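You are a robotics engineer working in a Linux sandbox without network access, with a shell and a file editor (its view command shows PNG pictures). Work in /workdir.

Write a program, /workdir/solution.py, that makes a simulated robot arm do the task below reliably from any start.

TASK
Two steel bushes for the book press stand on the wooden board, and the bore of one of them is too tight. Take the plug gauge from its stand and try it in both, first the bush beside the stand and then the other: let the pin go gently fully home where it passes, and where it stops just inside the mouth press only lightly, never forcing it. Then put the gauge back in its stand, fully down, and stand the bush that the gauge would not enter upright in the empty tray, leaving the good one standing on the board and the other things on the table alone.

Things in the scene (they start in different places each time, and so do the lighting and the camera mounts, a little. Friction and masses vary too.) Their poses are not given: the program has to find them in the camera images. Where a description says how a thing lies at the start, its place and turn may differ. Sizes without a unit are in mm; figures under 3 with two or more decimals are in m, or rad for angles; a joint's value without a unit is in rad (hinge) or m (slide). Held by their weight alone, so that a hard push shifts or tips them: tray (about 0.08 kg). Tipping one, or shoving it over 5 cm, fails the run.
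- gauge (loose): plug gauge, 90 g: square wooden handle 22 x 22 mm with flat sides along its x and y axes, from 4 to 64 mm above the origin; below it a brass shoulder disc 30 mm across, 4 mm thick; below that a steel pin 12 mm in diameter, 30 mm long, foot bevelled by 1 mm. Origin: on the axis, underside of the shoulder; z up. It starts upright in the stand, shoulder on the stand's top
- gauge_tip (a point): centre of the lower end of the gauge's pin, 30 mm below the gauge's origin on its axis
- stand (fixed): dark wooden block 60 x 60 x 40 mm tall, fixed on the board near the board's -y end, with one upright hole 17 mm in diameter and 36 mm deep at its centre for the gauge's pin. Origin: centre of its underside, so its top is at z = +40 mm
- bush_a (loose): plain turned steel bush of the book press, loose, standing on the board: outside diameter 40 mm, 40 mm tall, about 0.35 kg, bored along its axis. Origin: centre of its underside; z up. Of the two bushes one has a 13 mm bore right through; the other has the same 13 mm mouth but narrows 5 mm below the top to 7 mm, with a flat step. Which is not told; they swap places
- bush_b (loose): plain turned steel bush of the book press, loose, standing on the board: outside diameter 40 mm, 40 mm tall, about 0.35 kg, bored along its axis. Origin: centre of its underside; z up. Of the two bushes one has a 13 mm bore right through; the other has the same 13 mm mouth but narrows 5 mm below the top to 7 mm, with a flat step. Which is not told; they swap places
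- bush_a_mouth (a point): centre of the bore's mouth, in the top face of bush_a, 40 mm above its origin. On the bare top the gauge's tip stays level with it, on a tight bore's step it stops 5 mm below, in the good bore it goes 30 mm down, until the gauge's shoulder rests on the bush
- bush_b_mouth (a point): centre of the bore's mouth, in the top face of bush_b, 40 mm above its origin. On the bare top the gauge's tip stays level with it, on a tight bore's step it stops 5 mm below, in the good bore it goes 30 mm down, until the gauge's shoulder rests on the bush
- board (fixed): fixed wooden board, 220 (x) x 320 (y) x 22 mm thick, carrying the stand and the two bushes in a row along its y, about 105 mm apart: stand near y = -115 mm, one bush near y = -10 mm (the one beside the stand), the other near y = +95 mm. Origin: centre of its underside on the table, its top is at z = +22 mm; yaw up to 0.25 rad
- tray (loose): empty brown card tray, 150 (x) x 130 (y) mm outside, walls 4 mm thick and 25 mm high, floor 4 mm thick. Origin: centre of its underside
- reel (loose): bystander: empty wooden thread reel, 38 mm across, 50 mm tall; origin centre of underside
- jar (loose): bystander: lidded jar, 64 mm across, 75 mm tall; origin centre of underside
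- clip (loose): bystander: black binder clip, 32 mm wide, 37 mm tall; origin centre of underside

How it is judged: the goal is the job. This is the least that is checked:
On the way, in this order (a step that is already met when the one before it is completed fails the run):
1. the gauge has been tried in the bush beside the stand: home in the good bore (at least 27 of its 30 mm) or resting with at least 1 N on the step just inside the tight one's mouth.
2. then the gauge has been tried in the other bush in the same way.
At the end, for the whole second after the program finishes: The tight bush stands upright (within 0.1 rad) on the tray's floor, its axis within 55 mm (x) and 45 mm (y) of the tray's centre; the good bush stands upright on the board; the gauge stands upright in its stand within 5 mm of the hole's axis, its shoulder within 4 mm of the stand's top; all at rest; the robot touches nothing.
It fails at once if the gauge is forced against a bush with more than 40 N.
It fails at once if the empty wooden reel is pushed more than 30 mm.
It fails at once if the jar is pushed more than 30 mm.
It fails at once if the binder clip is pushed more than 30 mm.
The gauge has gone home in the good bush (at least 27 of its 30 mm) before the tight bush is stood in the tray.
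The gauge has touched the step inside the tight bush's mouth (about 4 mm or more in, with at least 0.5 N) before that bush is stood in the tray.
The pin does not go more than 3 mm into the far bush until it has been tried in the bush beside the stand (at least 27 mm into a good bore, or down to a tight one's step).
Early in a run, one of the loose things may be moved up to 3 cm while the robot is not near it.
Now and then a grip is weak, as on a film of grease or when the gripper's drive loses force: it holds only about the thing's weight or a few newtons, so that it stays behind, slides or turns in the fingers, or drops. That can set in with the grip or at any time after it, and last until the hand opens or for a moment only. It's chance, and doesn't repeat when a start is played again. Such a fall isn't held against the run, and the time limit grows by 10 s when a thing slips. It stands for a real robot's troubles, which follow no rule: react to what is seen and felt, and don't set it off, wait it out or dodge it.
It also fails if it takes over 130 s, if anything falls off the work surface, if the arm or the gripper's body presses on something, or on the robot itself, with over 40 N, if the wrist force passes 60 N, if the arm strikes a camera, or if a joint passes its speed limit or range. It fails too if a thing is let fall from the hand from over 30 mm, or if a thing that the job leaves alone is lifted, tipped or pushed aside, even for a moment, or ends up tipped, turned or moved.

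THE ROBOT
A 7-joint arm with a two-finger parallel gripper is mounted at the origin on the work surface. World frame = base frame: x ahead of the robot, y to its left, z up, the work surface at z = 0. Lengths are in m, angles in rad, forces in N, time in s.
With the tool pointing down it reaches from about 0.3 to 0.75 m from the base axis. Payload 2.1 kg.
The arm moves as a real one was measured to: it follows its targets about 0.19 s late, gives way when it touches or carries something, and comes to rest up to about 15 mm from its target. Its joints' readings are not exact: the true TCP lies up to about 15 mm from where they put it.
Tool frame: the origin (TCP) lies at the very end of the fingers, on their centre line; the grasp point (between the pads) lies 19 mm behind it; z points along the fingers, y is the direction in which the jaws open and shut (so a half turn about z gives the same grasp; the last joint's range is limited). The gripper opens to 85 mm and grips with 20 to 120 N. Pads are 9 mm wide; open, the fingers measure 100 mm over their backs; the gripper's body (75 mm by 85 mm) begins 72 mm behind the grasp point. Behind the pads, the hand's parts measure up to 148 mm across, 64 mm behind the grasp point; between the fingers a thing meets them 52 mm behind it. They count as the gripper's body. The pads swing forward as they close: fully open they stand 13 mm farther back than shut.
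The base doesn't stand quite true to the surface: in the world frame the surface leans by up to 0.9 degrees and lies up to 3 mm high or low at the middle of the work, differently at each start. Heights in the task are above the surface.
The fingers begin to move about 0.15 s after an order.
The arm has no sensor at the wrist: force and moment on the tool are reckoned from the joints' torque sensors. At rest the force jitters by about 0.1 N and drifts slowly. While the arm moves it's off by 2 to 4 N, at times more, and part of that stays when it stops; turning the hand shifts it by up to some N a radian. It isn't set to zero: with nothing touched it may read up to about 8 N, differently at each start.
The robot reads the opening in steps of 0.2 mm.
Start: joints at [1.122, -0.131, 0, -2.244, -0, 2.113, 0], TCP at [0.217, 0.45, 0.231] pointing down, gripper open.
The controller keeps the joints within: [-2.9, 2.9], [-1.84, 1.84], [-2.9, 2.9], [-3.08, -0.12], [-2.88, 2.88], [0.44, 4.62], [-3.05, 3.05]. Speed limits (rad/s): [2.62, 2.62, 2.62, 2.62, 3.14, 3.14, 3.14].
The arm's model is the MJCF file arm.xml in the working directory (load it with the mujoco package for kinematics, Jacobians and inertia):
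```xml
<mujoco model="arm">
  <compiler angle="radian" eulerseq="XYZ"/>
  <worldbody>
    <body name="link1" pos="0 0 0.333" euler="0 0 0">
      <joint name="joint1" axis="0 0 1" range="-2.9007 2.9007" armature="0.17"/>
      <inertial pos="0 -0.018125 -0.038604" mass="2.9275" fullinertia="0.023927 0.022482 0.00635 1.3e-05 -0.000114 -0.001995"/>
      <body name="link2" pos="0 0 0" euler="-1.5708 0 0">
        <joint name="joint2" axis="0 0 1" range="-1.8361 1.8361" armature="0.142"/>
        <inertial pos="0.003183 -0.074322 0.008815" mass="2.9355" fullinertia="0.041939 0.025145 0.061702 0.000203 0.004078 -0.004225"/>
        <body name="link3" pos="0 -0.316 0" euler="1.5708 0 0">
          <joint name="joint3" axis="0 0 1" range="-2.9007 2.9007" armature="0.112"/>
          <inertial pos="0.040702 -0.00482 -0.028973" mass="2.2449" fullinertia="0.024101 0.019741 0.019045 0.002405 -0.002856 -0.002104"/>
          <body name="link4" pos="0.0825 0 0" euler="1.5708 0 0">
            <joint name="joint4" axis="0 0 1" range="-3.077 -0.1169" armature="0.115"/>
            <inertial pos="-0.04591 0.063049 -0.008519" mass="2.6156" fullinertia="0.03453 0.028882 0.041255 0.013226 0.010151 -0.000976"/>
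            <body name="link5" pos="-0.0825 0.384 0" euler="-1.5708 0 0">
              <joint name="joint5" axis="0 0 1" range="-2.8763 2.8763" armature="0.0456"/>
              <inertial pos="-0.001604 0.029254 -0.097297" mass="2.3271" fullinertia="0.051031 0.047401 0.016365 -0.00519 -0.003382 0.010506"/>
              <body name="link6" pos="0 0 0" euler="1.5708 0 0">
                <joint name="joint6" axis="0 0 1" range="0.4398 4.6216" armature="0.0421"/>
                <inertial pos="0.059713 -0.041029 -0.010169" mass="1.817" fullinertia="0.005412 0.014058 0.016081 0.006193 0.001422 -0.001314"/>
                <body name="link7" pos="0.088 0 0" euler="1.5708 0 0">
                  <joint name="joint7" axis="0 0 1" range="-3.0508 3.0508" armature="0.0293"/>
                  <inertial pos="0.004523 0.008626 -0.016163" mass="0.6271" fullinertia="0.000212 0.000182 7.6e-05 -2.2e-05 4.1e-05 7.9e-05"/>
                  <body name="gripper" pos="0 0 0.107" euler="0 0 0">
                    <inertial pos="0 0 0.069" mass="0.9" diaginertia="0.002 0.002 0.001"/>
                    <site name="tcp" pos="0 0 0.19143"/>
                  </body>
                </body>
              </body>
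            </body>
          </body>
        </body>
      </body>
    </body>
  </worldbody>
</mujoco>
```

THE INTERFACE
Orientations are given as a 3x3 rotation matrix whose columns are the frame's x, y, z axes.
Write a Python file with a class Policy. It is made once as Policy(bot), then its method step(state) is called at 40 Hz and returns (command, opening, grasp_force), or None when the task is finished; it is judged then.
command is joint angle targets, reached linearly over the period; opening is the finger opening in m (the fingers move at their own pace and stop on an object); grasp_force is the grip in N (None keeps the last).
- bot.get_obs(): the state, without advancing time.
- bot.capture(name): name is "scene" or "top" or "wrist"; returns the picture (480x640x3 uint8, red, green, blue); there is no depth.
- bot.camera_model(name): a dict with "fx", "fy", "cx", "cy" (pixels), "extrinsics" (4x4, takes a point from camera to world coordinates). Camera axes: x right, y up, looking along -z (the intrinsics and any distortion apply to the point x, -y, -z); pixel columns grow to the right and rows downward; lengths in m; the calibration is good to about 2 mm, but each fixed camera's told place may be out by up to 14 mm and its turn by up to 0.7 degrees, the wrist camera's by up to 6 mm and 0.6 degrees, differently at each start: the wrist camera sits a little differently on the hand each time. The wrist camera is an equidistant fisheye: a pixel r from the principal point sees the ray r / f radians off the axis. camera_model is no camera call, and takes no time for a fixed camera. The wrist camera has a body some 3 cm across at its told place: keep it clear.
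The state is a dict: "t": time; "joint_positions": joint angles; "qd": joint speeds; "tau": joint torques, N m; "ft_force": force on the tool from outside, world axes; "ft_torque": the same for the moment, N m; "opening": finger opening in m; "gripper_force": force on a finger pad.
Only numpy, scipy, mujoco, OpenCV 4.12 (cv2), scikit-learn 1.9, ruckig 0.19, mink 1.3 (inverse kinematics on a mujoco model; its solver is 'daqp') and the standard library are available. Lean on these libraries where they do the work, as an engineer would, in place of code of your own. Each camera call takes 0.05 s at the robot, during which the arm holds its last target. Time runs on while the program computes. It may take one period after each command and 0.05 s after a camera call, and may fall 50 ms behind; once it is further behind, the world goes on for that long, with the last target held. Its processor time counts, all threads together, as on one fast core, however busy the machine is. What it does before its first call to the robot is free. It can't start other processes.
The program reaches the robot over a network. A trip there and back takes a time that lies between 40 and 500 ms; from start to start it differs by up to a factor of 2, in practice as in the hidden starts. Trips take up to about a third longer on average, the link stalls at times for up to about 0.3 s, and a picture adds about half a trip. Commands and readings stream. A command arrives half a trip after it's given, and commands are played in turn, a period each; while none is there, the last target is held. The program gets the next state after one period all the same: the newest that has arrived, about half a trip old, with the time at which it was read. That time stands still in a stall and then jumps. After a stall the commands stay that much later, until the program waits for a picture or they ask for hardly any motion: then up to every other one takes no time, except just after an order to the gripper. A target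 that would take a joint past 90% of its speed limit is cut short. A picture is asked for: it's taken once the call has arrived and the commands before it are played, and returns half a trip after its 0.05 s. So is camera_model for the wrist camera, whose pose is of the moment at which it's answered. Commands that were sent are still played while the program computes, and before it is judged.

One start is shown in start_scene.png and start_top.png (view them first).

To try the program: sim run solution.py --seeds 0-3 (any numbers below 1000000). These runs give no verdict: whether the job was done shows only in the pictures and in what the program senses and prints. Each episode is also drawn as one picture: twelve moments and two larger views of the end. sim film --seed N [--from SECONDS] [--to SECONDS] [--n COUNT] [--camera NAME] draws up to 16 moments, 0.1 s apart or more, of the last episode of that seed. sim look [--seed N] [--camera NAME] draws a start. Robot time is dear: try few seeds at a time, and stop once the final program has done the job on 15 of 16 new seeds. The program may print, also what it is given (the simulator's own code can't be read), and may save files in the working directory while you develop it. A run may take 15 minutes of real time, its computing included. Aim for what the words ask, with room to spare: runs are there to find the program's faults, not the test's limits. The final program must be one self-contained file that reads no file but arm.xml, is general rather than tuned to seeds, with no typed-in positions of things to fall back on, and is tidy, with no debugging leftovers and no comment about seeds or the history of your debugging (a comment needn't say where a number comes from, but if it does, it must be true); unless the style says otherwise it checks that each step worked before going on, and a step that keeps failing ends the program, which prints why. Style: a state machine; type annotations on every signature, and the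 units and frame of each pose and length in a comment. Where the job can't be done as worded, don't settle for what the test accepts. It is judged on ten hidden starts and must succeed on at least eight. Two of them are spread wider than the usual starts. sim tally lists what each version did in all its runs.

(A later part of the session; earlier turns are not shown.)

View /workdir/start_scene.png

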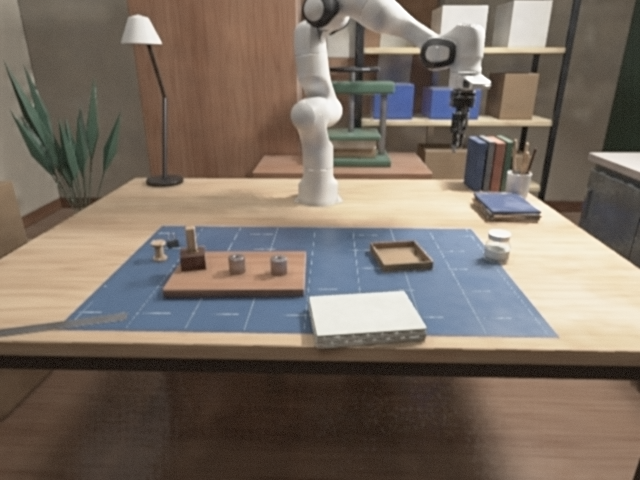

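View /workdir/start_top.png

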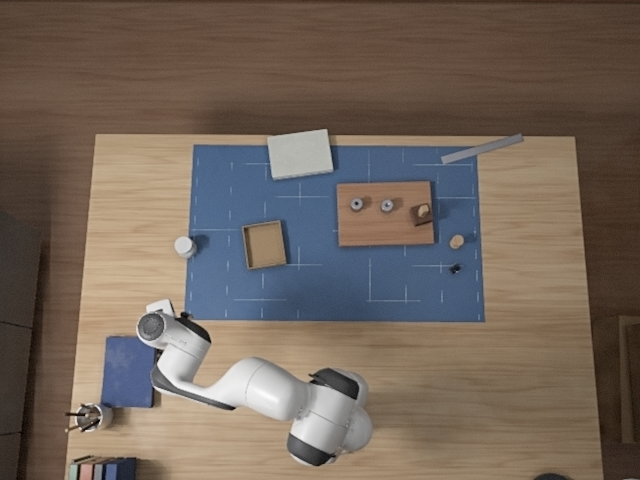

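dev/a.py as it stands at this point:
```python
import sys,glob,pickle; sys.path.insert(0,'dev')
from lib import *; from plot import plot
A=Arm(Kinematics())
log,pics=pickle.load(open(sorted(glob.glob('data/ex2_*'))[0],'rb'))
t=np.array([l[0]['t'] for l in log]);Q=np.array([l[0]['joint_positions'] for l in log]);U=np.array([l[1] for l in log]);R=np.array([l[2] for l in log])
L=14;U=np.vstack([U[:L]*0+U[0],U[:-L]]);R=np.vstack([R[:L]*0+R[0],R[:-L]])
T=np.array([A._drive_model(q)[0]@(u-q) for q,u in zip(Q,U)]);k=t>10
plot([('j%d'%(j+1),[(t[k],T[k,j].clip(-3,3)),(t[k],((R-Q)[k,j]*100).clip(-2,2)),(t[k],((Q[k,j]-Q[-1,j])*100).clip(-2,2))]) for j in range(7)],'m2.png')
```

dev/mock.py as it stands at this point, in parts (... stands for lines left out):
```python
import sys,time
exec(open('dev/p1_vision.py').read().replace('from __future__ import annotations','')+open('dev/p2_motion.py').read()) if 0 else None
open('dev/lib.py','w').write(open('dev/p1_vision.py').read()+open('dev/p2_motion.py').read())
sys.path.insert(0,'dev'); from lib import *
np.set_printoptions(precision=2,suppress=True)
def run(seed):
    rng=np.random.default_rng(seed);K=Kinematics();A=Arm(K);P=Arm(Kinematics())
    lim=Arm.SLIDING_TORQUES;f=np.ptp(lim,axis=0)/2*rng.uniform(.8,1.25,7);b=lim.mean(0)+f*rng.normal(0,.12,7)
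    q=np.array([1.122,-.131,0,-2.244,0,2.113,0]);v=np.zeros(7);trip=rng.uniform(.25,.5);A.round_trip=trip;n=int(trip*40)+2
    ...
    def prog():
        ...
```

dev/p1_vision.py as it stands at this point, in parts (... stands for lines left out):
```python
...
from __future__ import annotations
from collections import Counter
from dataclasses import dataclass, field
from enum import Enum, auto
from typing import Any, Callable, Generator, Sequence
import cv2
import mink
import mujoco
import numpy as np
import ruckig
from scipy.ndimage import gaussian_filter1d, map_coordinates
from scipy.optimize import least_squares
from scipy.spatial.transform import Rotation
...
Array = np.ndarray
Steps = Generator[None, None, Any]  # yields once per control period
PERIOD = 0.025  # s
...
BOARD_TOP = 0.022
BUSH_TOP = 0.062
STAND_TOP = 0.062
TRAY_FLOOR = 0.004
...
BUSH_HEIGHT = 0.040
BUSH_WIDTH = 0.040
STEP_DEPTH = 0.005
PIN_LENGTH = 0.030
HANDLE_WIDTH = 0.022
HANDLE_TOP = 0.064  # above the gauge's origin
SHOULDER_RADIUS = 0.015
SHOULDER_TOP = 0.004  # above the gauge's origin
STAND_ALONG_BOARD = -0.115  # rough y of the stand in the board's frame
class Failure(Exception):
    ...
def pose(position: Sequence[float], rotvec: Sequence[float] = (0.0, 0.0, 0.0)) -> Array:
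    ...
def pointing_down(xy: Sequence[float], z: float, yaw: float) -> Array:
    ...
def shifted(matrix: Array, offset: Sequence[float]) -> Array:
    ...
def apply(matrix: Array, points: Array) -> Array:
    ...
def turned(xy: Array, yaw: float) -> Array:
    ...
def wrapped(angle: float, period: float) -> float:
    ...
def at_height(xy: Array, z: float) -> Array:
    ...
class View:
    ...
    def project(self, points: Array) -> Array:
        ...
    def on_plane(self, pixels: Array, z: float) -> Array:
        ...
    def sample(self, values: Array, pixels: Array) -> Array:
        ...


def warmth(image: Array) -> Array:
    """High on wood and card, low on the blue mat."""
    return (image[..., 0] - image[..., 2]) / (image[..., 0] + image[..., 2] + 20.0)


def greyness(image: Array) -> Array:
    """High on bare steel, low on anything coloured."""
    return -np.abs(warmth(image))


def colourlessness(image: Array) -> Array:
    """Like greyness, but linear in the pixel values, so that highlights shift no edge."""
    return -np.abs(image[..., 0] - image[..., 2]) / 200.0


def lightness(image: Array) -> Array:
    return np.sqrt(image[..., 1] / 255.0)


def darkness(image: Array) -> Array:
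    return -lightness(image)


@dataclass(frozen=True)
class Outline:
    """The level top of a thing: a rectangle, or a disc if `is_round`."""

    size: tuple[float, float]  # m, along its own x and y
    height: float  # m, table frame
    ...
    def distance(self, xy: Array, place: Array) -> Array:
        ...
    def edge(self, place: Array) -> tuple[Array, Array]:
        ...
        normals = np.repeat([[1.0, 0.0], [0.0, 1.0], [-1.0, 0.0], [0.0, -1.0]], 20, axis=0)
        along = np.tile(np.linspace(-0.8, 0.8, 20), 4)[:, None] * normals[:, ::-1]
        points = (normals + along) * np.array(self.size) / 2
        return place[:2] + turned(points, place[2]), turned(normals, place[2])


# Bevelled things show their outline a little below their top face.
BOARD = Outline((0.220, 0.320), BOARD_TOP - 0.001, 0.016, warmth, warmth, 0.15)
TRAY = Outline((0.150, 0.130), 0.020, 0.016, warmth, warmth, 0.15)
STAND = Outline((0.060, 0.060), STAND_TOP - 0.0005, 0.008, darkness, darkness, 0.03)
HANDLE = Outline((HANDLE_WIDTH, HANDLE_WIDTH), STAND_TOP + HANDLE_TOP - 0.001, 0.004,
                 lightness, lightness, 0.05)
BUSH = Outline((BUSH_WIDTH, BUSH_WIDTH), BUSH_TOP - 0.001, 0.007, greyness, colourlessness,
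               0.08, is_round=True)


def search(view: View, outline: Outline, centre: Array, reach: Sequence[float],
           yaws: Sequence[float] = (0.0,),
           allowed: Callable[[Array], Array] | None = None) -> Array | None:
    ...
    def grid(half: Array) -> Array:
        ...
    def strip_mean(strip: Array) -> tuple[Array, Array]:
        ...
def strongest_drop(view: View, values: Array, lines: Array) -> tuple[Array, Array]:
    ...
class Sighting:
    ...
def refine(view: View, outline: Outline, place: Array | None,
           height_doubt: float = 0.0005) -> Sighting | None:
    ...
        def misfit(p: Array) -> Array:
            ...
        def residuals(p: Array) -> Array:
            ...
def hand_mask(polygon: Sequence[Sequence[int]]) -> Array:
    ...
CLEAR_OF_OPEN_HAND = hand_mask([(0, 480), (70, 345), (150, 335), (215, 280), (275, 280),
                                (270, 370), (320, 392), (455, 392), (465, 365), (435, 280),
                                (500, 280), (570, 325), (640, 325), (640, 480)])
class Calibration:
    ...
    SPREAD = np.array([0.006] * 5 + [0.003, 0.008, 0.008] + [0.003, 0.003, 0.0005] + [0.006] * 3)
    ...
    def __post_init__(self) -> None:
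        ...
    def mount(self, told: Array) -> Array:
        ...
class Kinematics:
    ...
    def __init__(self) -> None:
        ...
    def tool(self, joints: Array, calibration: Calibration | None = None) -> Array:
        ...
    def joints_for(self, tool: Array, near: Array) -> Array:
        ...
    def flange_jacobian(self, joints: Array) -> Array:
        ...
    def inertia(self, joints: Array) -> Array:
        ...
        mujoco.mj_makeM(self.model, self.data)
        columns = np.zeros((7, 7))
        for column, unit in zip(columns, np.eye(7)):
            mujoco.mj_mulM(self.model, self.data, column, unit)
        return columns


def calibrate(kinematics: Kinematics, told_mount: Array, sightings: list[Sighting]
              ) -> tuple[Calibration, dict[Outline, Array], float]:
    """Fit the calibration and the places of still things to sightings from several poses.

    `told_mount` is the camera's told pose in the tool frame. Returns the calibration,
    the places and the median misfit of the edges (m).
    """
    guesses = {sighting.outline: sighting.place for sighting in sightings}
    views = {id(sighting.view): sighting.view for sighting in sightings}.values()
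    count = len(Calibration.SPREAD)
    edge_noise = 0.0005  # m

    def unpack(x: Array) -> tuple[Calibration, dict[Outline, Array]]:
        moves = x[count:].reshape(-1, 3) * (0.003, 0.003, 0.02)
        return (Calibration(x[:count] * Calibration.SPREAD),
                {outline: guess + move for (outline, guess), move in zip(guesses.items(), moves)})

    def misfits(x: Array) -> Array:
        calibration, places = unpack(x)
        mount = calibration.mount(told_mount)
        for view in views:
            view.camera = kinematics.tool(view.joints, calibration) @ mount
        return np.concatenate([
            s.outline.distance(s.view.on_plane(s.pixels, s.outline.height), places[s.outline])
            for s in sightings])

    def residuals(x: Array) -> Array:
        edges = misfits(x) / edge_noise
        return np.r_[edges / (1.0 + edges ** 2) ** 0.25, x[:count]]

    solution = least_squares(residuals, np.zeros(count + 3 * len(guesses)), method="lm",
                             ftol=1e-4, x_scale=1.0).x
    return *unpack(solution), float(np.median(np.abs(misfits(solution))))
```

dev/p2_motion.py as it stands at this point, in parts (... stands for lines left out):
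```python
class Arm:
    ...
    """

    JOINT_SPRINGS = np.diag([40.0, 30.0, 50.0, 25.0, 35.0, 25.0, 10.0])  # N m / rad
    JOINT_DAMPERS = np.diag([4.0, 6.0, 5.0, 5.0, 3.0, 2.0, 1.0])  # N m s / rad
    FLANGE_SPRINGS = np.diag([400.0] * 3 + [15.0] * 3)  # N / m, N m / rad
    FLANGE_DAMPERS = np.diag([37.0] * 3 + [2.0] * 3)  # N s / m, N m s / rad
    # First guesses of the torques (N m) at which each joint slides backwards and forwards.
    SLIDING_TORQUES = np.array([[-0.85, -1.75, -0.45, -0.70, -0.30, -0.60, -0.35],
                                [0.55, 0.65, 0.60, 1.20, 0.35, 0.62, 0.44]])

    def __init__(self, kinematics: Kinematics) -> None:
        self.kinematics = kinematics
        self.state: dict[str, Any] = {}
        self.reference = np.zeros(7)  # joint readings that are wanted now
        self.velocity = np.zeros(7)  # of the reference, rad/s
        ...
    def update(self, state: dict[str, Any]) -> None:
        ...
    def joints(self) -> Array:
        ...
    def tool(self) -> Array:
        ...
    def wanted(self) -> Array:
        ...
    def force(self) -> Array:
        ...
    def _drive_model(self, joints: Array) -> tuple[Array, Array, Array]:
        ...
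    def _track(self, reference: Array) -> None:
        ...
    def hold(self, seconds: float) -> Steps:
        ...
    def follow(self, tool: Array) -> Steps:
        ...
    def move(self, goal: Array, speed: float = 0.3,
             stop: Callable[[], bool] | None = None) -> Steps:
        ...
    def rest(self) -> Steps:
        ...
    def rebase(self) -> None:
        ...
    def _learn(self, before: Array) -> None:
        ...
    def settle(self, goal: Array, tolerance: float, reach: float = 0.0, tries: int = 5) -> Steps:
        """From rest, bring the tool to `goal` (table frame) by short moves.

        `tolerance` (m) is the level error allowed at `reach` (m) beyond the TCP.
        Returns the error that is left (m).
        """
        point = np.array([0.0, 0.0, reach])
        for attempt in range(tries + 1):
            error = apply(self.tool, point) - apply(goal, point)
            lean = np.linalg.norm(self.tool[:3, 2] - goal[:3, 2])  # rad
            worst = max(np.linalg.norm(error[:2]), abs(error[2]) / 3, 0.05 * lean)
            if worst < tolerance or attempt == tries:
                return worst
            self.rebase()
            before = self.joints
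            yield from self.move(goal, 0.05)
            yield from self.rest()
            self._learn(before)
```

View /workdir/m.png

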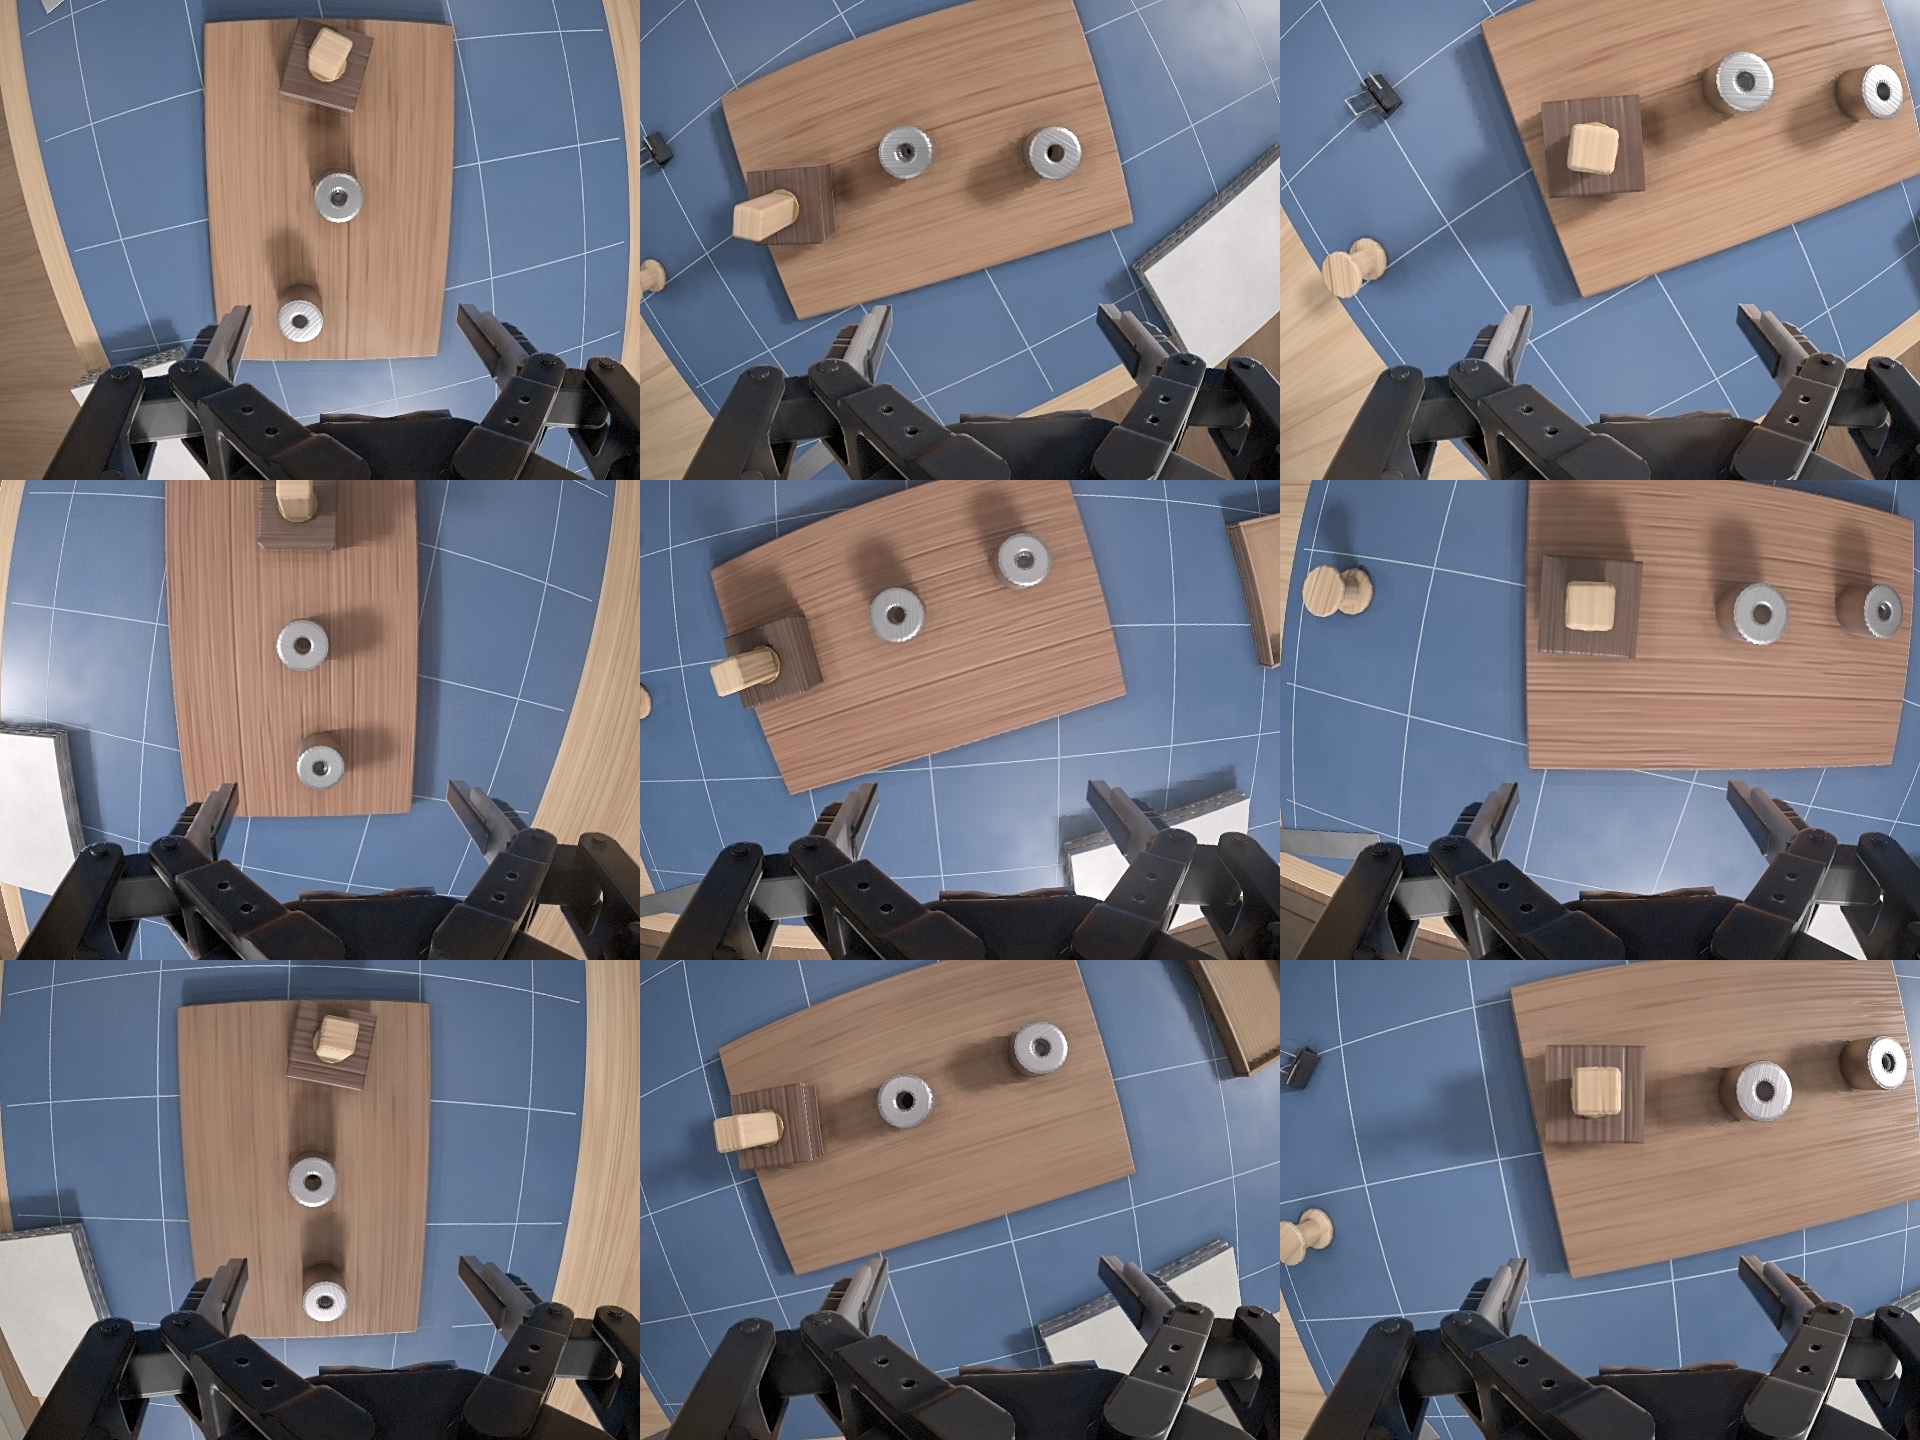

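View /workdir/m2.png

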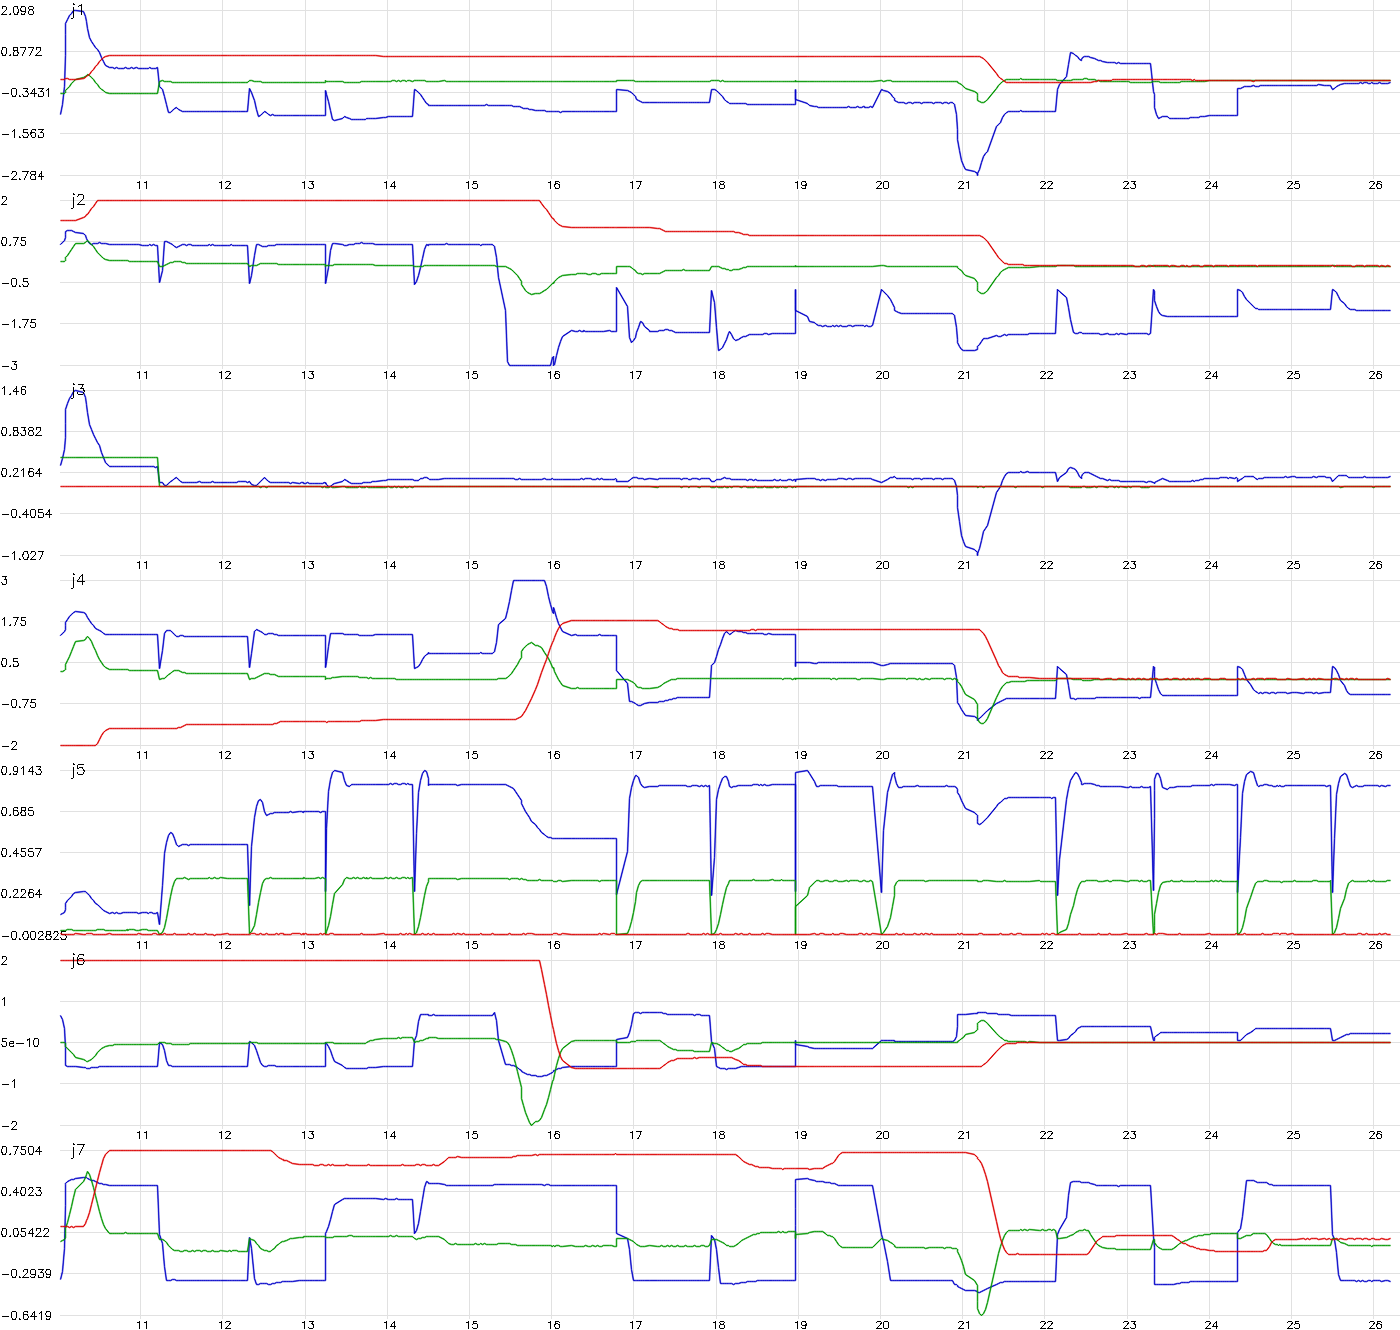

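```bash
cd /workdir; cat > dev/a.py <<'E'
import sys,time,pickle,glob; sys.path.insert(0,'dev')
from p1_vision import *
np.set_printoptions(precision=2,suppress=True,linewidth=200)
K=Kinematics()
X=np.array([[0,-.96998,-.2432,-.06816],[-1,0,0,.01486],[0,.2432,-.96998,-.17132],[0,0,0,1]])
lens=dict(fx=430.845,fy=430.845,cx=314.609,cy=236.059)
rows=[]
for f in sorted(glob.glob('data/ex2_*')):
  log,pics=pickle.load(open(f,'rb'))
  tv=View(pics[0][0].astype(np.float32),pics[0][1],pics[0][1]['extrinsics'])
  b=search(tv,BOARD,np.array([.55,0]),(.25,.45),np.arange(-.45,.46,.06))
  S=[];out=[];V=[]
  for i,p in enumerate(pics[1:]):
    q=p[1]['joint_positions'];v=View(p[0].astype(np.float32),lens,K.tool(q)@X,True,CLEAR_OF_OPEN_HAND,q);V.append(v)
    b=search(v,BOARD,b,(.05,.05),b[2]+np.arange(-.06,.07,.03));r=refine(v,BOARD,b,.01);b=r.place;S.append(r)
    if i==2:
        h=search(v,HANDLE,b[:2]+turned(np.array([0,-.115]),b[2]),(.05,.025),np.arange(-.75,.8,.1));S.append(refine(v,HANDLE,h,.01))
        s=search(v,STAND,h,(.01,.01),np.arange(-.75,.8,.1));S.append(refine(v,STAND,s,.01))
    im=(p[0][...,::-1]*(v.clear[...,None]*.5+.5)).astype(np.uint8)
    for s in S:
        if s.view is v:
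            for u in s.pixels: cv2.circle(im,tuple(np.int32(u.round())),1,(0,255,0),-1)
    out.append(im)
  rows.append(np.hstack(out))
  t=time.time();c,pl,mis=calibrate(K,X,[s for s in S if s.outline is BOARD]);print(c.values*1e3,mis*1e3,time.time()-t)
  for v in V:
        v.camera=K.tool(v.joints,c)@c.mount(X)
        r=refine(v,BOARD,pl[BOARD],.05);print(' board',r.place*1e3,'%.2f'%(r.height*1e3),end='')
        for y in (-.01,.095):
            r=refine(v,BUSH,search(v,BUSH,b[:2]+turned(np.array([0,y]),b[2]),(.05,.04)),.05)
            r2=r and refine(v,BUSH,r.place,1e-5)
            print('   ',r and (r2.place[:2]*1e3,len(r.pixels),'%.2f'%(r.height*1e3)),end='')
        print()
  for s in S[-2:]:
    r=refine(v,s.outline,s.place,.05);print(r.place*1e3,r.height*1e3,len(r.pixels))
cv2.imwrite('m.png',np.vstack(rows))
E
OMP_NUM_THREADS=1 python dev/a.py
```

```text
[ 9.24  3.96 -5.5   8.87 -2.21 -0.29  1.08  1.09 -3.97  3.28 -0.01 -0.23 -1.34  0.32] 0.15372449615974615 0.04707622528076172
 board [ 625.3  -117.08 -203.64] 20.83    (array([ 620.14, -123.8 ]), 72, '53.63')    (array([672.93, -27.73]), 67, '57.17')
 board [ 625.36 -117.08 -205.16] 21.27    (array([ 619.66, -124.41]), 72, '57.28')    (array([672.7 , -28.36]), 72, '58.69')
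 board [ 625.29 -117.07 -207.28] 21.07    (array([ 619.69, -124.64]), 72, '55.83')    (array([672.95, -27.75]), 72, '60.19')
[ 614.85 -235.23 -658.77] 125.03618300913213 27
[ 621.04 -235.8  -470.96] 58.660918743723656 35
[ 4.58  3.5  -7.08  8.32  1.85  5.13 -2.33  3.69 -3.89 -1.9   0.14  4.75  1.14  5.87] 0.12467795893177785 0.0437314510345459
 board [ 587.87 -123.34  226.11] 21.02    (array([ 580.48, -131.73]), 72, '59.59')    (array([546.65, -36.91]), 72, '54.51')
 board [ 587.97 -123.31  224.18] 21.12    (array([ 579.89, -131.51]), 72, '61.33')    (array([546.21, -36.75]), 71, '54.28')
 board [ 587.86 -123.4   223.97] 20.98    (array([ 580.07, -131.76]), 72, '57.79')    (array([546.4 , -36.76]), 72, '55.47')
[ 609.44 -242.27  211.6 ] 139.3053382463812 26
[ 608.72 -245.59  236.49] 80.19999161977381 57
[ 11.54   6.35  -1.19  10.82  -3.33  -3.72   1.24 -10.1    0.36   3.88  -0.1    9.48  -2.7    1.94] 0.13267540468861472 0.0422971248626709
 board [579.18 -42.96  45.7 ] 20.65    (array([575.84, -51.93]), 72, '57.45')    (array([562.09,  53.16]), 72, '58.70')
 board [579.24 -42.95  45.65] 21.25    (array([575.15, -52.23]), 72, '60.68')    (array([561.56,  53.08]), 72, '58.98')
 board [579.32 -42.97  44.18] 20.87    (array([575.43, -52.06]), 72, '58.33')    (array([561.86,  53.52]), 72, '57.98')
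[ 563.32 -165.43 -139.43] 125.42630416466724 23
[ 566.1  -160.2   -28.59] 60.23295259818227 34
```

```bash
cd /workdir; python -c "
import cv2,numpy as np
m=cv2.imread('m.png')
cv2.imwrite('m2.png',np.vstack([cv2.resize(m[r*480+30:r*480+210,1280+220:1280+640],None,fx=3,fy=3,interpolation=cv2.INTER_CUBIC) for r in range(3)]))"
```

View /workdir/m2.png

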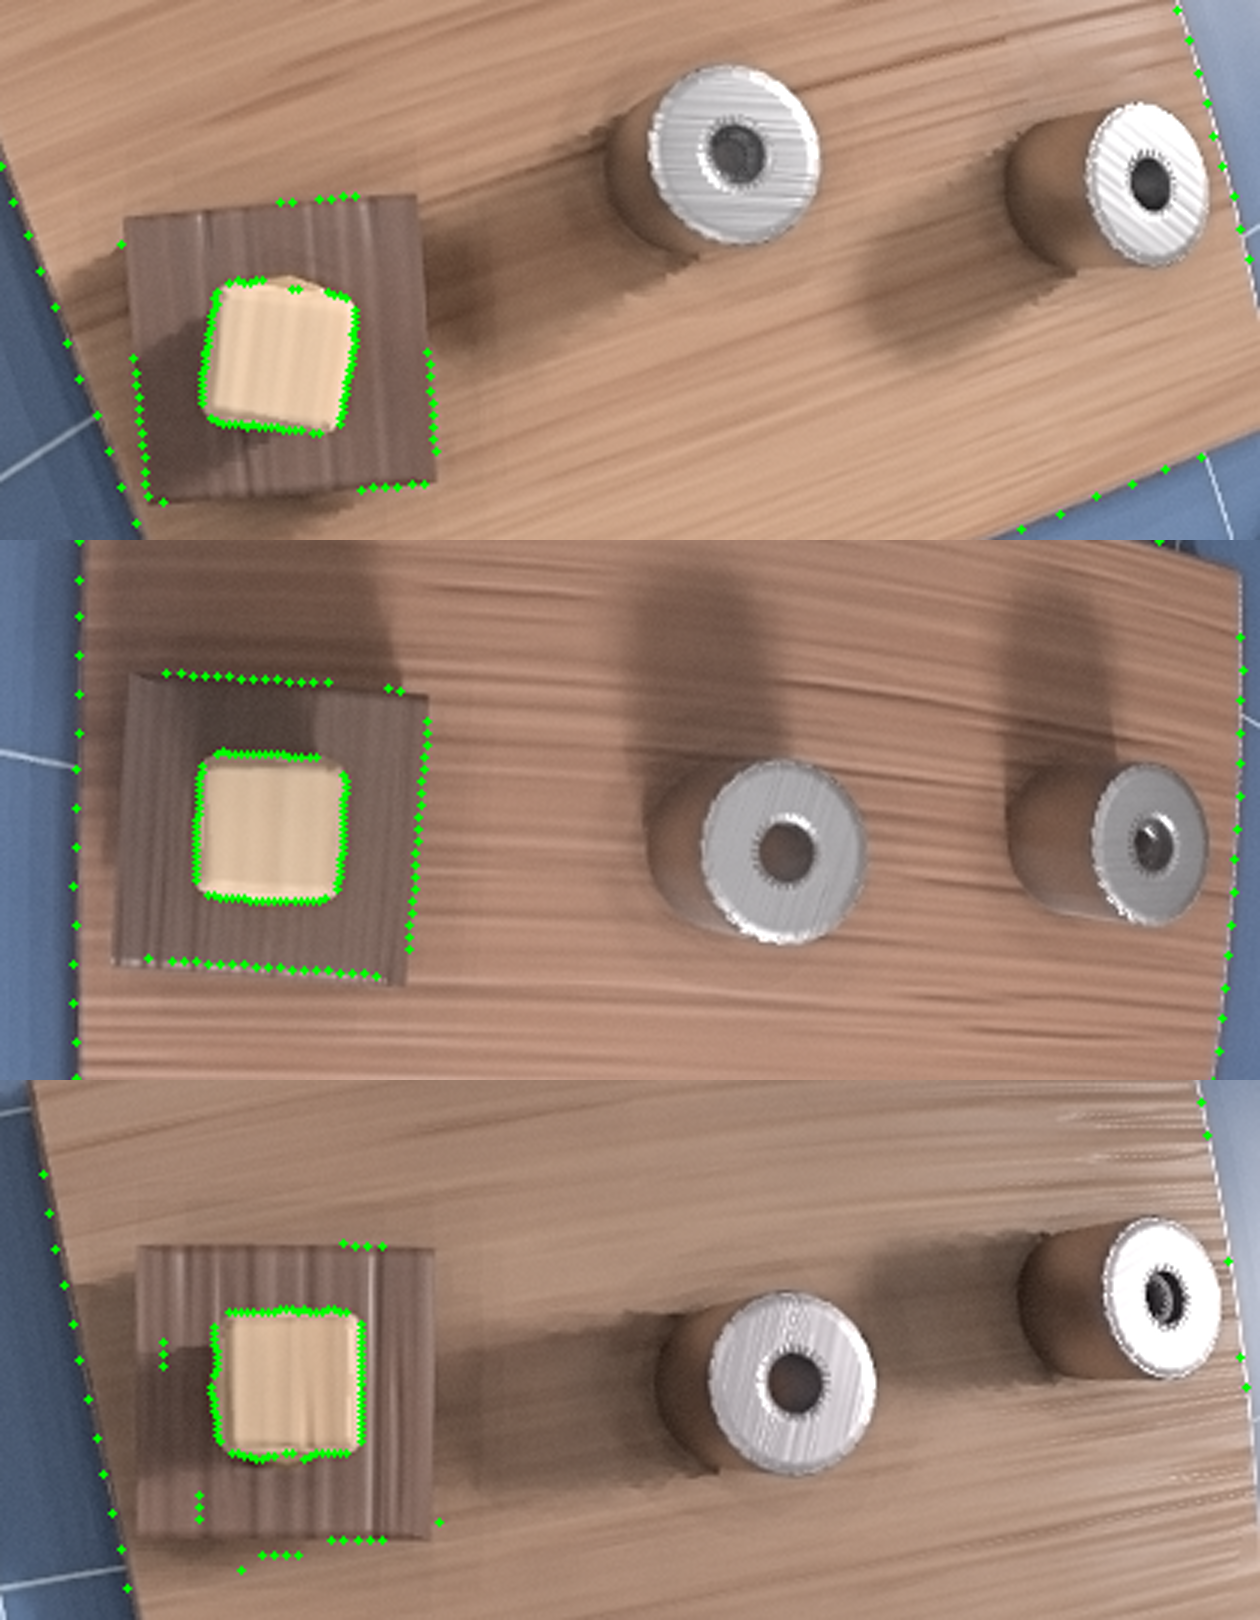

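```bash
cd /workdir; python - <<'E'
s=open('dev/p1_vision.py').read()
s=s.replace('''def greyness(''','''def redness(image: Array) -> Array:
    """Like warmth, but linear in the pixel values, so that shading shifts no edge."""
    return (image[..., 0] - image[..., 2]) / 200.0


def greyness(''')
s=s.replace('''    """Like greyness, but linear in the pixel values, so that highlights shift no edge."""
    return -np.abs(image[..., 0] - image[..., 2]) / 200.0''','''    """Like greyness, but linear in the pixel values."""
    return -np.abs(redness(image))''')
s=s.replace('''def darkness(image: Array) -> Array:
    return -lightness(image)


''','')
s=s.replace("warmth, warmth","warmth, redness")
s=s.replace("STAND = Outline((0.060, 0.060), STAND_TOP - 0.0005, 0.008, darkness, darkness, 0.03)\n","")
open('dev/p1_vision.py','w').write(s)
s=open('dev/p2_motion.py').read()
s=s.replace("[[-0.85, -1.75, -0.45, -0.70, -0.30, -0.60, -0.35]","[[-1.00, -1.95, -0.45, -0.62, -0.85, -0.60, -0.38]").replace("[0.55, 0.65, 0.60, 1.20, 0.35, 0.62, 0.44]","[0.55, 0.65, 0.60, 1.30, 0.95, 0.63, 0.45]")
a=s.index("        point = np.array([0.0, 0.0, reach])")
s=s[:a]+'''        point = np.array([0.0, 0.0, reach])
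        for attempt in range(tries + 1):
            tool = self.tool
            error = apply(tool, point) - apply(goal, point)
            miss = max(np.linalg.norm(error[:2]), abs(error[2]) / 3)
            is_square = np.linalg.norm(tool[:3, :3] - goal[:3, :3], axis=0)[2] < 0.005
            if (miss < tolerance and is_square) or attempt == tries:
                return miss
            self.rebase()
            before = self.joints
            yield from self.move(shifted(tool, -error) if is_square else goal, 0.05)
            yield from self.rest()
            self._learn(before)
'''
s=s.replace("np.linalg.norm(tool[:3, :3] - goal[:3, :3], axis=0)[2]","np.linalg.norm(tool[:3, 2] - goal[:3, 2])")
open('dev/p2_motion.py','w').write(s)
E
cat > dev/p3_task.py <<'E'


# ---------------------------------------------------------------------------------- task

class State(Enum):
    SURVEY = auto()
    GRASP_GAUGE = auto()
    TRY_BUSH = auto()
    RETURN_GAUGE = auto()
    GRASP_BUSH = auto()
    PLACE_BUSH = auto()
    DONE = auto()

SQUARE_YAWS = np.arange(-0.75, 0.8, 0.1)

class Policy:
    def __init__(self, bot):
        self.bot = bot
        self.kinematics = Kinematics()
        self.arm = Arm(self.kinematics)
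        self.machine = self.run()
        self.passes = []

    def step(self, state):
        self.arm.update(state)
        try:
            next(self.machine)
        except StopIteration:
            return None
        return self.arm.target, self.arm.opening, self.arm.grip

    def run(self):
        handlers = {State.SURVEY: self.survey, State.GRASP_GAUGE: self.grasp_gauge, State.TRY_BUSH: self.try_bush,
          State.RETURN_GAUGE: self.return_gauge, State.GRASP_BUSH: self.grasp_bush, State.PLACE_BUSH: self.place_bush}
        state = State.SURVEY
        try:
            while state is not State.DONE:
                print('%.1f' % self.arm.state['t'], state.name)
                state = yield from handlers[state]()
        except Failure as f:
            print(f)

    def look(self, clear=CLEAR_OF_OPEN_HAND, wait=0.35):
        yield from self.arm.hold(wait)
        before = self.arm.state["t"]
        image = self.bot.capture("wrist")
        self.arm.update(self.bot.get_obs())
        self.arm.round_trip = min(self.arm.round_trip, (self.arm.state["t"] - before - 0.05) / 1.5)
        return View(image.astype(np.float32), self.lens, self.arm.tool @ self.mount, True, clear, self.arm.joints)

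    @property
    def mount(self):
        return self.kinematics.calibration.mount(self.told_mount)

    def camera_over(self, xy, z, yaw):
        tool = pointing_down(xy, z, yaw)
        return shifted(tool, np.r_[xy[:2] - (tool @ self.mount)[:2, 3], 0.0])

    def on_board(self, y):
        return self.board[:2] + turned(np.array([0.0, y]), self.board[2])

    def survey(self):
        arm = self.arm
        self.lens = self.bot.camera_model("wrist")
        self.told_mount = np.linalg.inv(arm.tool) @ self.lens["extrinsics"]
        model = self.bot.camera_model("top")
        top = View(self.bot.capture("top").astype(np.float32), model, model["extrinsics"])
        self.board = rough = search(top, BOARD, np.array([0.55, 0.0]), (0.25, 0.45), np.arange(-0.48, 0.5, 0.06))
        tray = search(top, TRAY, np.array([0.55, 0.0]), (0.3, 0.55), np.arange(-.75,.8,.1), lambda xy: BOARD.distance(xy, rough) > 0.05)
        S = []
        def sight():
            view = yield from self.look()
            s = refine(view, BOARD, search(view, BOARD, self.board, (0.05, 0.05), self.board[2] + np.arange(-0.06, 0.07, 0.03)), 0.01)
            S.append(s); self.board = s.place
            return view
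        yield from arm.move(self.camera_over(self.on_board(-0.04), 0.23, self.board[2] + np.pi / 2), 0.4)
        yield from sight()
        yield from arm.move(self.camera_over(self.on_board(-0.09), 0.23, self.board[2]), 0.4)
        view = yield from sight()
        h = search(view, HANDLE, self.on_board(STAND_ALONG_BOARD), (0.05, 0.03), SQUARE_YAWS)
        self.kinematics.calibration, places, misfit = calibrate(self.kinematics, self.told_mount, S)
        view.camera = self.kinematics.tool(view.joints) @ self.mount
        self.board = places[BOARD]
        h = search(view, HANDLE, self.on_board(STAND_ALONG_BOARD), (0.05, 0.03), SQUARE_YAWS)
        yield from arm.move(self.camera_over(h, 0.15, h[2]), 0.4)
        view = yield from sight()
        self.kinematics.calibration, places, misfit = calibrate(self.kinematics, self.told_mount, S)
        self.board = places[BOARD]
        view.camera = self.kinematics.tool(view.joints) @ self.mount
        s = refine(view, HANDLE, search(view, HANDLE, h, (0.015, 0.015), h[2] + np.arange(-.2,.21,.05)), 0.005)
        self.gauge = s.place; self.stand = s.place.copy()
        print('cal', self.kinematics.calibration.values * 1e3, misfit * 1e3, 'gauge', s.place, s.height)
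        self.tray = tray + self.board - rough
        self.bushes = [search(view, BUSH, self.on_board(y), (0.06, 0.05)) for y in (-0.01, 0.095)]
        view = S[1].view
        self.bushes = [search(view, BUSH, self.on_board(y), (0.06, 0.05)) for y in (-0.01, 0.095)]
        print(self.bushes, self.tray)
        return State.GRASP_GAUGE

    def grasp_gauge(self):
        arm = self.arm
        g = pointing_down(self.gauge, STAND_TOP + 0.018, self.gauge[2])
        arm.opening = 0.06
        yield from arm.move(shifted(g, (0, 0, 0.065)))
        yield from arm.move(g, 0.12)
        yield from arm.rest()
        e = yield from arm.settle(g, 0.0007)
        arm.rebase()
        arm.opening, arm.grip = 0.0, 60.0
        yield from arm.hold(0.6); yield from arm.rest()
        G = np.linalg.inv(arm.tool) @ pose(np.r_[self.gauge[:2], STAND_TOP], (0, 0, self.gauge[2]))
        print('grasp', e, arm.state['opening'], arm.state['gripper_force'], G[:3, 3] * 1e3, G[:3, 2])
        self.held = pose((G[0, 3], 0, G[2, 3]), (0, -np.arcsin(G[0, 2]), 0)) @ np.diag([1., -1, -1, 1])
        yield from self.look(wait=0)
        arm.payload = 0.9
        arm.rebase()
        yield from arm.move(shifted(arm.tool, (0, 0, 0.05)), 0.1)
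        yield from self.look()
        return State.TRY_BUSH

    def tool_for(self, xy, tip_z):
        return pose((xy[0], xy[1], tip_z + PIN_LENGTH), (0, 0, self.gauge[2])) @ np.linalg.inv(self.held)

    def tip(self):
        return apply(self.arm.tool @ self.held, np.array([0, 0, -PIN_LENGTH]))

    def try_bush(self):
        arm = self.arm
        i = len(self.passes)
        b = self.bushes[i]
        yield from arm.move(self.camera_over(b, 0.13, self.gauge[2]))
        view = yield from self.look(None)
        s = refine(view, BUSH, search(view, BUSH, b, (0.04, 0.04)), 0.003)
        b = self.bushes[i] = s.place
        print('bush', b, s.height, len(s.pixels))
        yield from arm.move(self.tool_for(b, BUSH_TOP + 0.018))
        g = self.tool_for(b, BUSH_TOP + 0.005)
        yield from arm.move(g, 0.05)
        yield from arm.rest()
        t = arm.state['t']
        e = yield from arm.settle(g, 0.0003, 0.048)
        print('settled', e * 1e3, arm.state['t'] - t)
        yield from self.look(wait=0)
        f0 = arm.force
        arm.rebase()
        yield from arm.move(shifted(arm.tool, (0, 0, BUSH_TOP - 0.014 - self.tip()[2])), 0.012)
        yield from arm.rest()
        print('pressed', (self.tip() - np.r_[b[:2], BUSH_TOP]) * 1e3, arm.force - f0)
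        ok = BUSH_TOP - self.tip()[2] > 0.009
        if ok:
            yield from arm.move(shifted(arm.wanted, (0, 0, -0.022)), 0.02)
            yield from arm.rest()
            print('home', (self.tip() - np.r_[b[:2], BUSH_TOP]) * 1e3, arm.force - f0)
        yield from self.look(wait=0)
        self.passes.append(ok)
        arm.rebase()
        yield from arm.move(shifted(arm.tool, (0, 0, BUSH_TOP + 0.018 - self.tip()[2])), 0.05)
        return State.TRY_BUSH if i == 0 else State.RETURN_GAUGE

    def return_gauge(self):
        arm = self.arm
        yield from arm.move(self.tool_for(self.stand, STAND_TOP + 0.018))
        g = self.tool_for(self.stand, STAND_TOP + 0.005)
        yield from arm.move(g, 0.05)
        yield from arm.rest()
        e = yield from arm.settle(g, 0.0007, 0.048)
        f0 = arm.force
        arm.rebase()
        yield from arm.move(shifted(arm.tool, (0, 0, STAND_TOP - 0.036 - self.tip()[2])), 0.025)
        yield from arm.rest()
        print('stand', (self.tip() - np.r_[self.stand[:2], BUSH_TOP]) * 1e3, arm.force - f0)
        arm.rebase(); arm.payload = 0
        arm.opening = 0.085
        yield from arm.hold(0.6)
        yield from arm.move(shifted(arm.wanted, (0, 0, 0.07)), 0.2)
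        return State.GRASP_BUSH

    def grasp_bush(self):
        arm = self.arm
        b = self.bushes[self.passes.index(False)]
        yaw = self.board[2] + np.pi / 2
        yield from arm.move(pointing_down(b, 0.15, yaw))
        view = yield from self.look()
        s = refine(view, BUSH, search(view, BUSH, b, (0.04, 0.04)))
        print('bush', s.place)
        g = pointing_down(s.place, BUSH_TOP - 0.027, yaw)
        arm.opening = 0.07
        yield from arm.move(g, 0.15)
        yield from arm.rest()
        e = yield from arm.settle(g, 0.0015)
        arm.rebase()
        arm.opening, arm.grip = 0.0, 80.0
        yield from arm.hold(0.5); yield from arm.rest()
        print('grasp', e, arm.state['opening'], arm.state['gripper_force'])
        yield from self.look(wait=0)
        self.hang = arm.tool[2, 3] - BOARD_TOP
        arm.payload = 3.4
        yield from arm.move(shifted(arm.wanted, (0, 0, 0.07)), 0.15)
        return State.PLACE_BUSH

    def place_bush(self):
        arm = self.arm
        yaw = self.tray[2] + np.pi / 2
        yield from arm.move(pointing_down(self.tray, 0.11, yaw))
        view = yield from self.look(None)
        t = search(view, TRAY, self.tray, (0.06, 0.06), self.tray[2] + np.arange(-.3, .31, .1))
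        print('tray', t, self.tray)
        yield from arm.move(pointing_down(t, TRAY_FLOOR + self.hang + 0.025, t[2] + np.pi / 2), 0.15)
        f0 = arm.force
        yield from arm.move(shifted(arm.wanted, (0, 0, -0.033)), 0.03)
        yield from arm.rest()
        print('placed', (arm.tool[2, 3] - self.hang) * 1e3, arm.force - f0)
        arm.rebase(); arm.payload = 0
        arm.opening = 0.062
        yield from arm.hold(0.6)
        yield from arm.move(shifted(arm.wanted, (0, 0, 0.05)), 0.15)
        arm.opening = 0.085
        yield from arm.move(shifted(arm.wanted, (0, 0, 0.07)), 0.2)
        yield from self.look()
        print(arm.sliding)
        return State.DONE
E
cat > dev/rec.py <<'E'

import pickle as _pk, os as _os
np.set_printoptions(precision=4,suppress=True,linewidth=200)
_P=Policy
class _Bot:
    def __init__(s,bot,p): s.b=bot;s.p=p
    def get_obs(s): return s.b.get_obs()
    def camera_model(s,n): return s.b.camera_model(n)
    def capture(s,n):
        im=s.b.capture(n);p=s.p
        if not hasattr(p,'key'): p.key=int(abs(s.b.camera_model('top')['extrinsics'][0,3])*1e7)%100000; print('key',p.key)
        p.pics.append(dict(name=n,im=im,obs=s.b.get_obs(),cal=p.kinematics.calibration.values.copy(),held=getattr(p,'held',None),told=getattr(p,'told_mount',None),model=s.b.camera_model(n) if n!='wrist' else None,cmd_open=p.arm.opening))
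        return im
class Policy(_P):
    def __init__(s,bot):
        s.pics=[];s.log=[];super().__init__(_Bot(bot,s))
    def dump(s): _pk.dump((s.log,s.pics),open('/workdir/data/run_%d.pkl'%s.key,'wb'))
    def step(s,st):
        try: r=super().step(st)
        except Exception: s.dump(); raise
        if r is None or (st['t']>128 and not hasattr(s,'dd')): s.dd=1; s.dump()
        s.log.append((st,s.arm.target.copy(),s.arm.reference.copy(),s.arm.opening))
        return r
E
cat > dev/build.sh <<'E'
cd /workdir; cat dev/p1_vision.py dev/p2_motion.py dev/p3_task.py > solution.py; cat solution.py dev/rec.py > dev/run.py
E
sh dev/build.sh; sim run dev/run.py --seeds 0-1
```

```text
seed 0: ran (65.5 s, 0.36 s of it while the program computed)
  peaks (forces smoothed over 0.04 s; joint_speed as a share of its limit): {'wrist_N': 8.26, 'joint_speed': 0.56}
  printed:
    0.0 SURVEY
    key 5941
    cal [ 2.7298  1.1135 -1.9569 13.2875  0.7125  4.2028  1.1145 -6.7067 -2.049   2.9257  0.1254  6.7956 -5.158  -2.3218] 0.06874679715873633 gauge [ 0.5894 -0.2703 -0.3904] 0.12573421566842202
    [array([ 0.6167, -0.1789,  0.    ]), array([ 0.6431, -0.0716,  0.    ])] [0.6118 0.2213 0.0533]
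    8.9 GRASP_GAUGE
    grasp 0.0001810592693183295 0.020601 58.588764667510986 [-0.4333  0.1336 18.6373] [ 0.0008 -0.0016 -1.    ]
    15.0 TRY_BUSH
    bush [ 0.6183 -0.1788  0.    ] 0.06113340119135834 72
    settled 0.2549985540726786 1.75
    pressed [ 0.1018 -0.2791 -5.1069] [-2.1147  0.4294  6.1979]
    25.7 TRY_BUSH
    bush [ 0.6456 -0.0706 -0.    ] 0.06139371038653452 72
    settled 0.1528447599832457 1.9084000000000003
    pressed [ -0.3335  -0.1913 -13.9995] [ 0.1408 -0.3588  0.5022]
    home [ -0.0674  -0.2305 -29.3698] [-1.4213  0.0024  5.1159]
    39.3 RETURN_GAUGE
    stand [  1.286    0.7574 -30.3471] [-0.2951 -1.6012  2.314 ]
    47.3 GRASP_BUSH
    bush [ 0.6167 -0.1785 -0.    ]
    grasp 0.0010202950559364942 0.036855000000000006 85.24348997011657
    54.8 PLACE_BUSH
    tray [0.6118 0.2093 0.0533] [0.6118 0.2213 0.0533]
    placed 6.828260336780748 [-1.3531 -0.9897  4.3325]
    [[-1.0349 -1.8311 -0.45   -0.7233 -0.85   -0.5976 -0.3524]
     [ 0.7205  0.6281  0.6     1.292   0.95    0.6758  0.4514]]
seed 1: ran (68.24 s, 0.33 s of it while the program computed)
  peaks (forces smoothed over 0.04 s; joint_speed as a share of its limit): {'wrist_N': 7.14, 'joint_speed': 0.57}
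  printed:
    0.0 SURVEY
    key 90840
    cal [ 1.4781  1.8014  2.4808 11.7151  0.3537  6.1061 -5.0164 -1.7344 -2.3636 -3.21    0.1743  2.9042 -2.4753  5.3418] 0.07626659993185264 gauge [ 0.6105 -0.238   0.192 ] 0.12624899663034372
    [array([ 0.5856, -0.1315,  0.    ]), array([ 0.5519, -0.0361,  0.    ])] [0.5379 0.2765 0.2331]
    9.0 GRASP_GAUGE
    grasp 0.0005944184827584019 0.020601 58.59582602977753 [-0.6598  0.2871 18.4947] [ 0.0029 -0.0033 -1.    ]
    15.5 TRY_BUSH
    bush [ 0.5858 -0.1312  0.    ] 0.06104367443685366 72
    settled 0.25172627565597155 1.8917000000000002
    pressed [  0.2842  -0.2514 -13.8756] [-0.1898  1.332   0.0844]
    home [  0.7684  -0.3913 -30.3112] [-1.0326  1.5642  3.2951]
    29.2 TRY_BUSH
    bush [ 0.5523 -0.035  -0.    ] 0.05922650392872531 72
    settled 0.2918289544391042 1.8250000000000028
    pressed [ 0.7148 -0.3254 -5.202 ] [-1.1604 -0.1788  5.9239]
    40.1 RETURN_GAUGE
    stand [  1.1975  -0.411  -30.3007] [-0.8287 -0.406   4.1606]
    49.0 GRASP_BUSH
    bush [ 0.5521 -0.0357 -0.    ]
    grasp 0.0012450171106671497 0.037422000000000004 82.6973378630646
    57.7 PLACE_BUSH
    tray [0.5579 0.2765 0.2331] [0.5379 0.2765 0.2331]
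    placed 6.243395681040729 [ 0.5896 -1.5332  4.6648]
    [[-1.0294 -1.7588 -0.45   -0.7281 -1.2034 -0.6141 -0.3542]
     [ 0.7552  0.7292  0.6     1.1817  0.95    0.7821  0.4511]]
seed 0 drawn, picture: /workdir/pics/film_8_0.png
seed 1 drawn, picture: /workdir/pics/film_8_1.png
2 run
```

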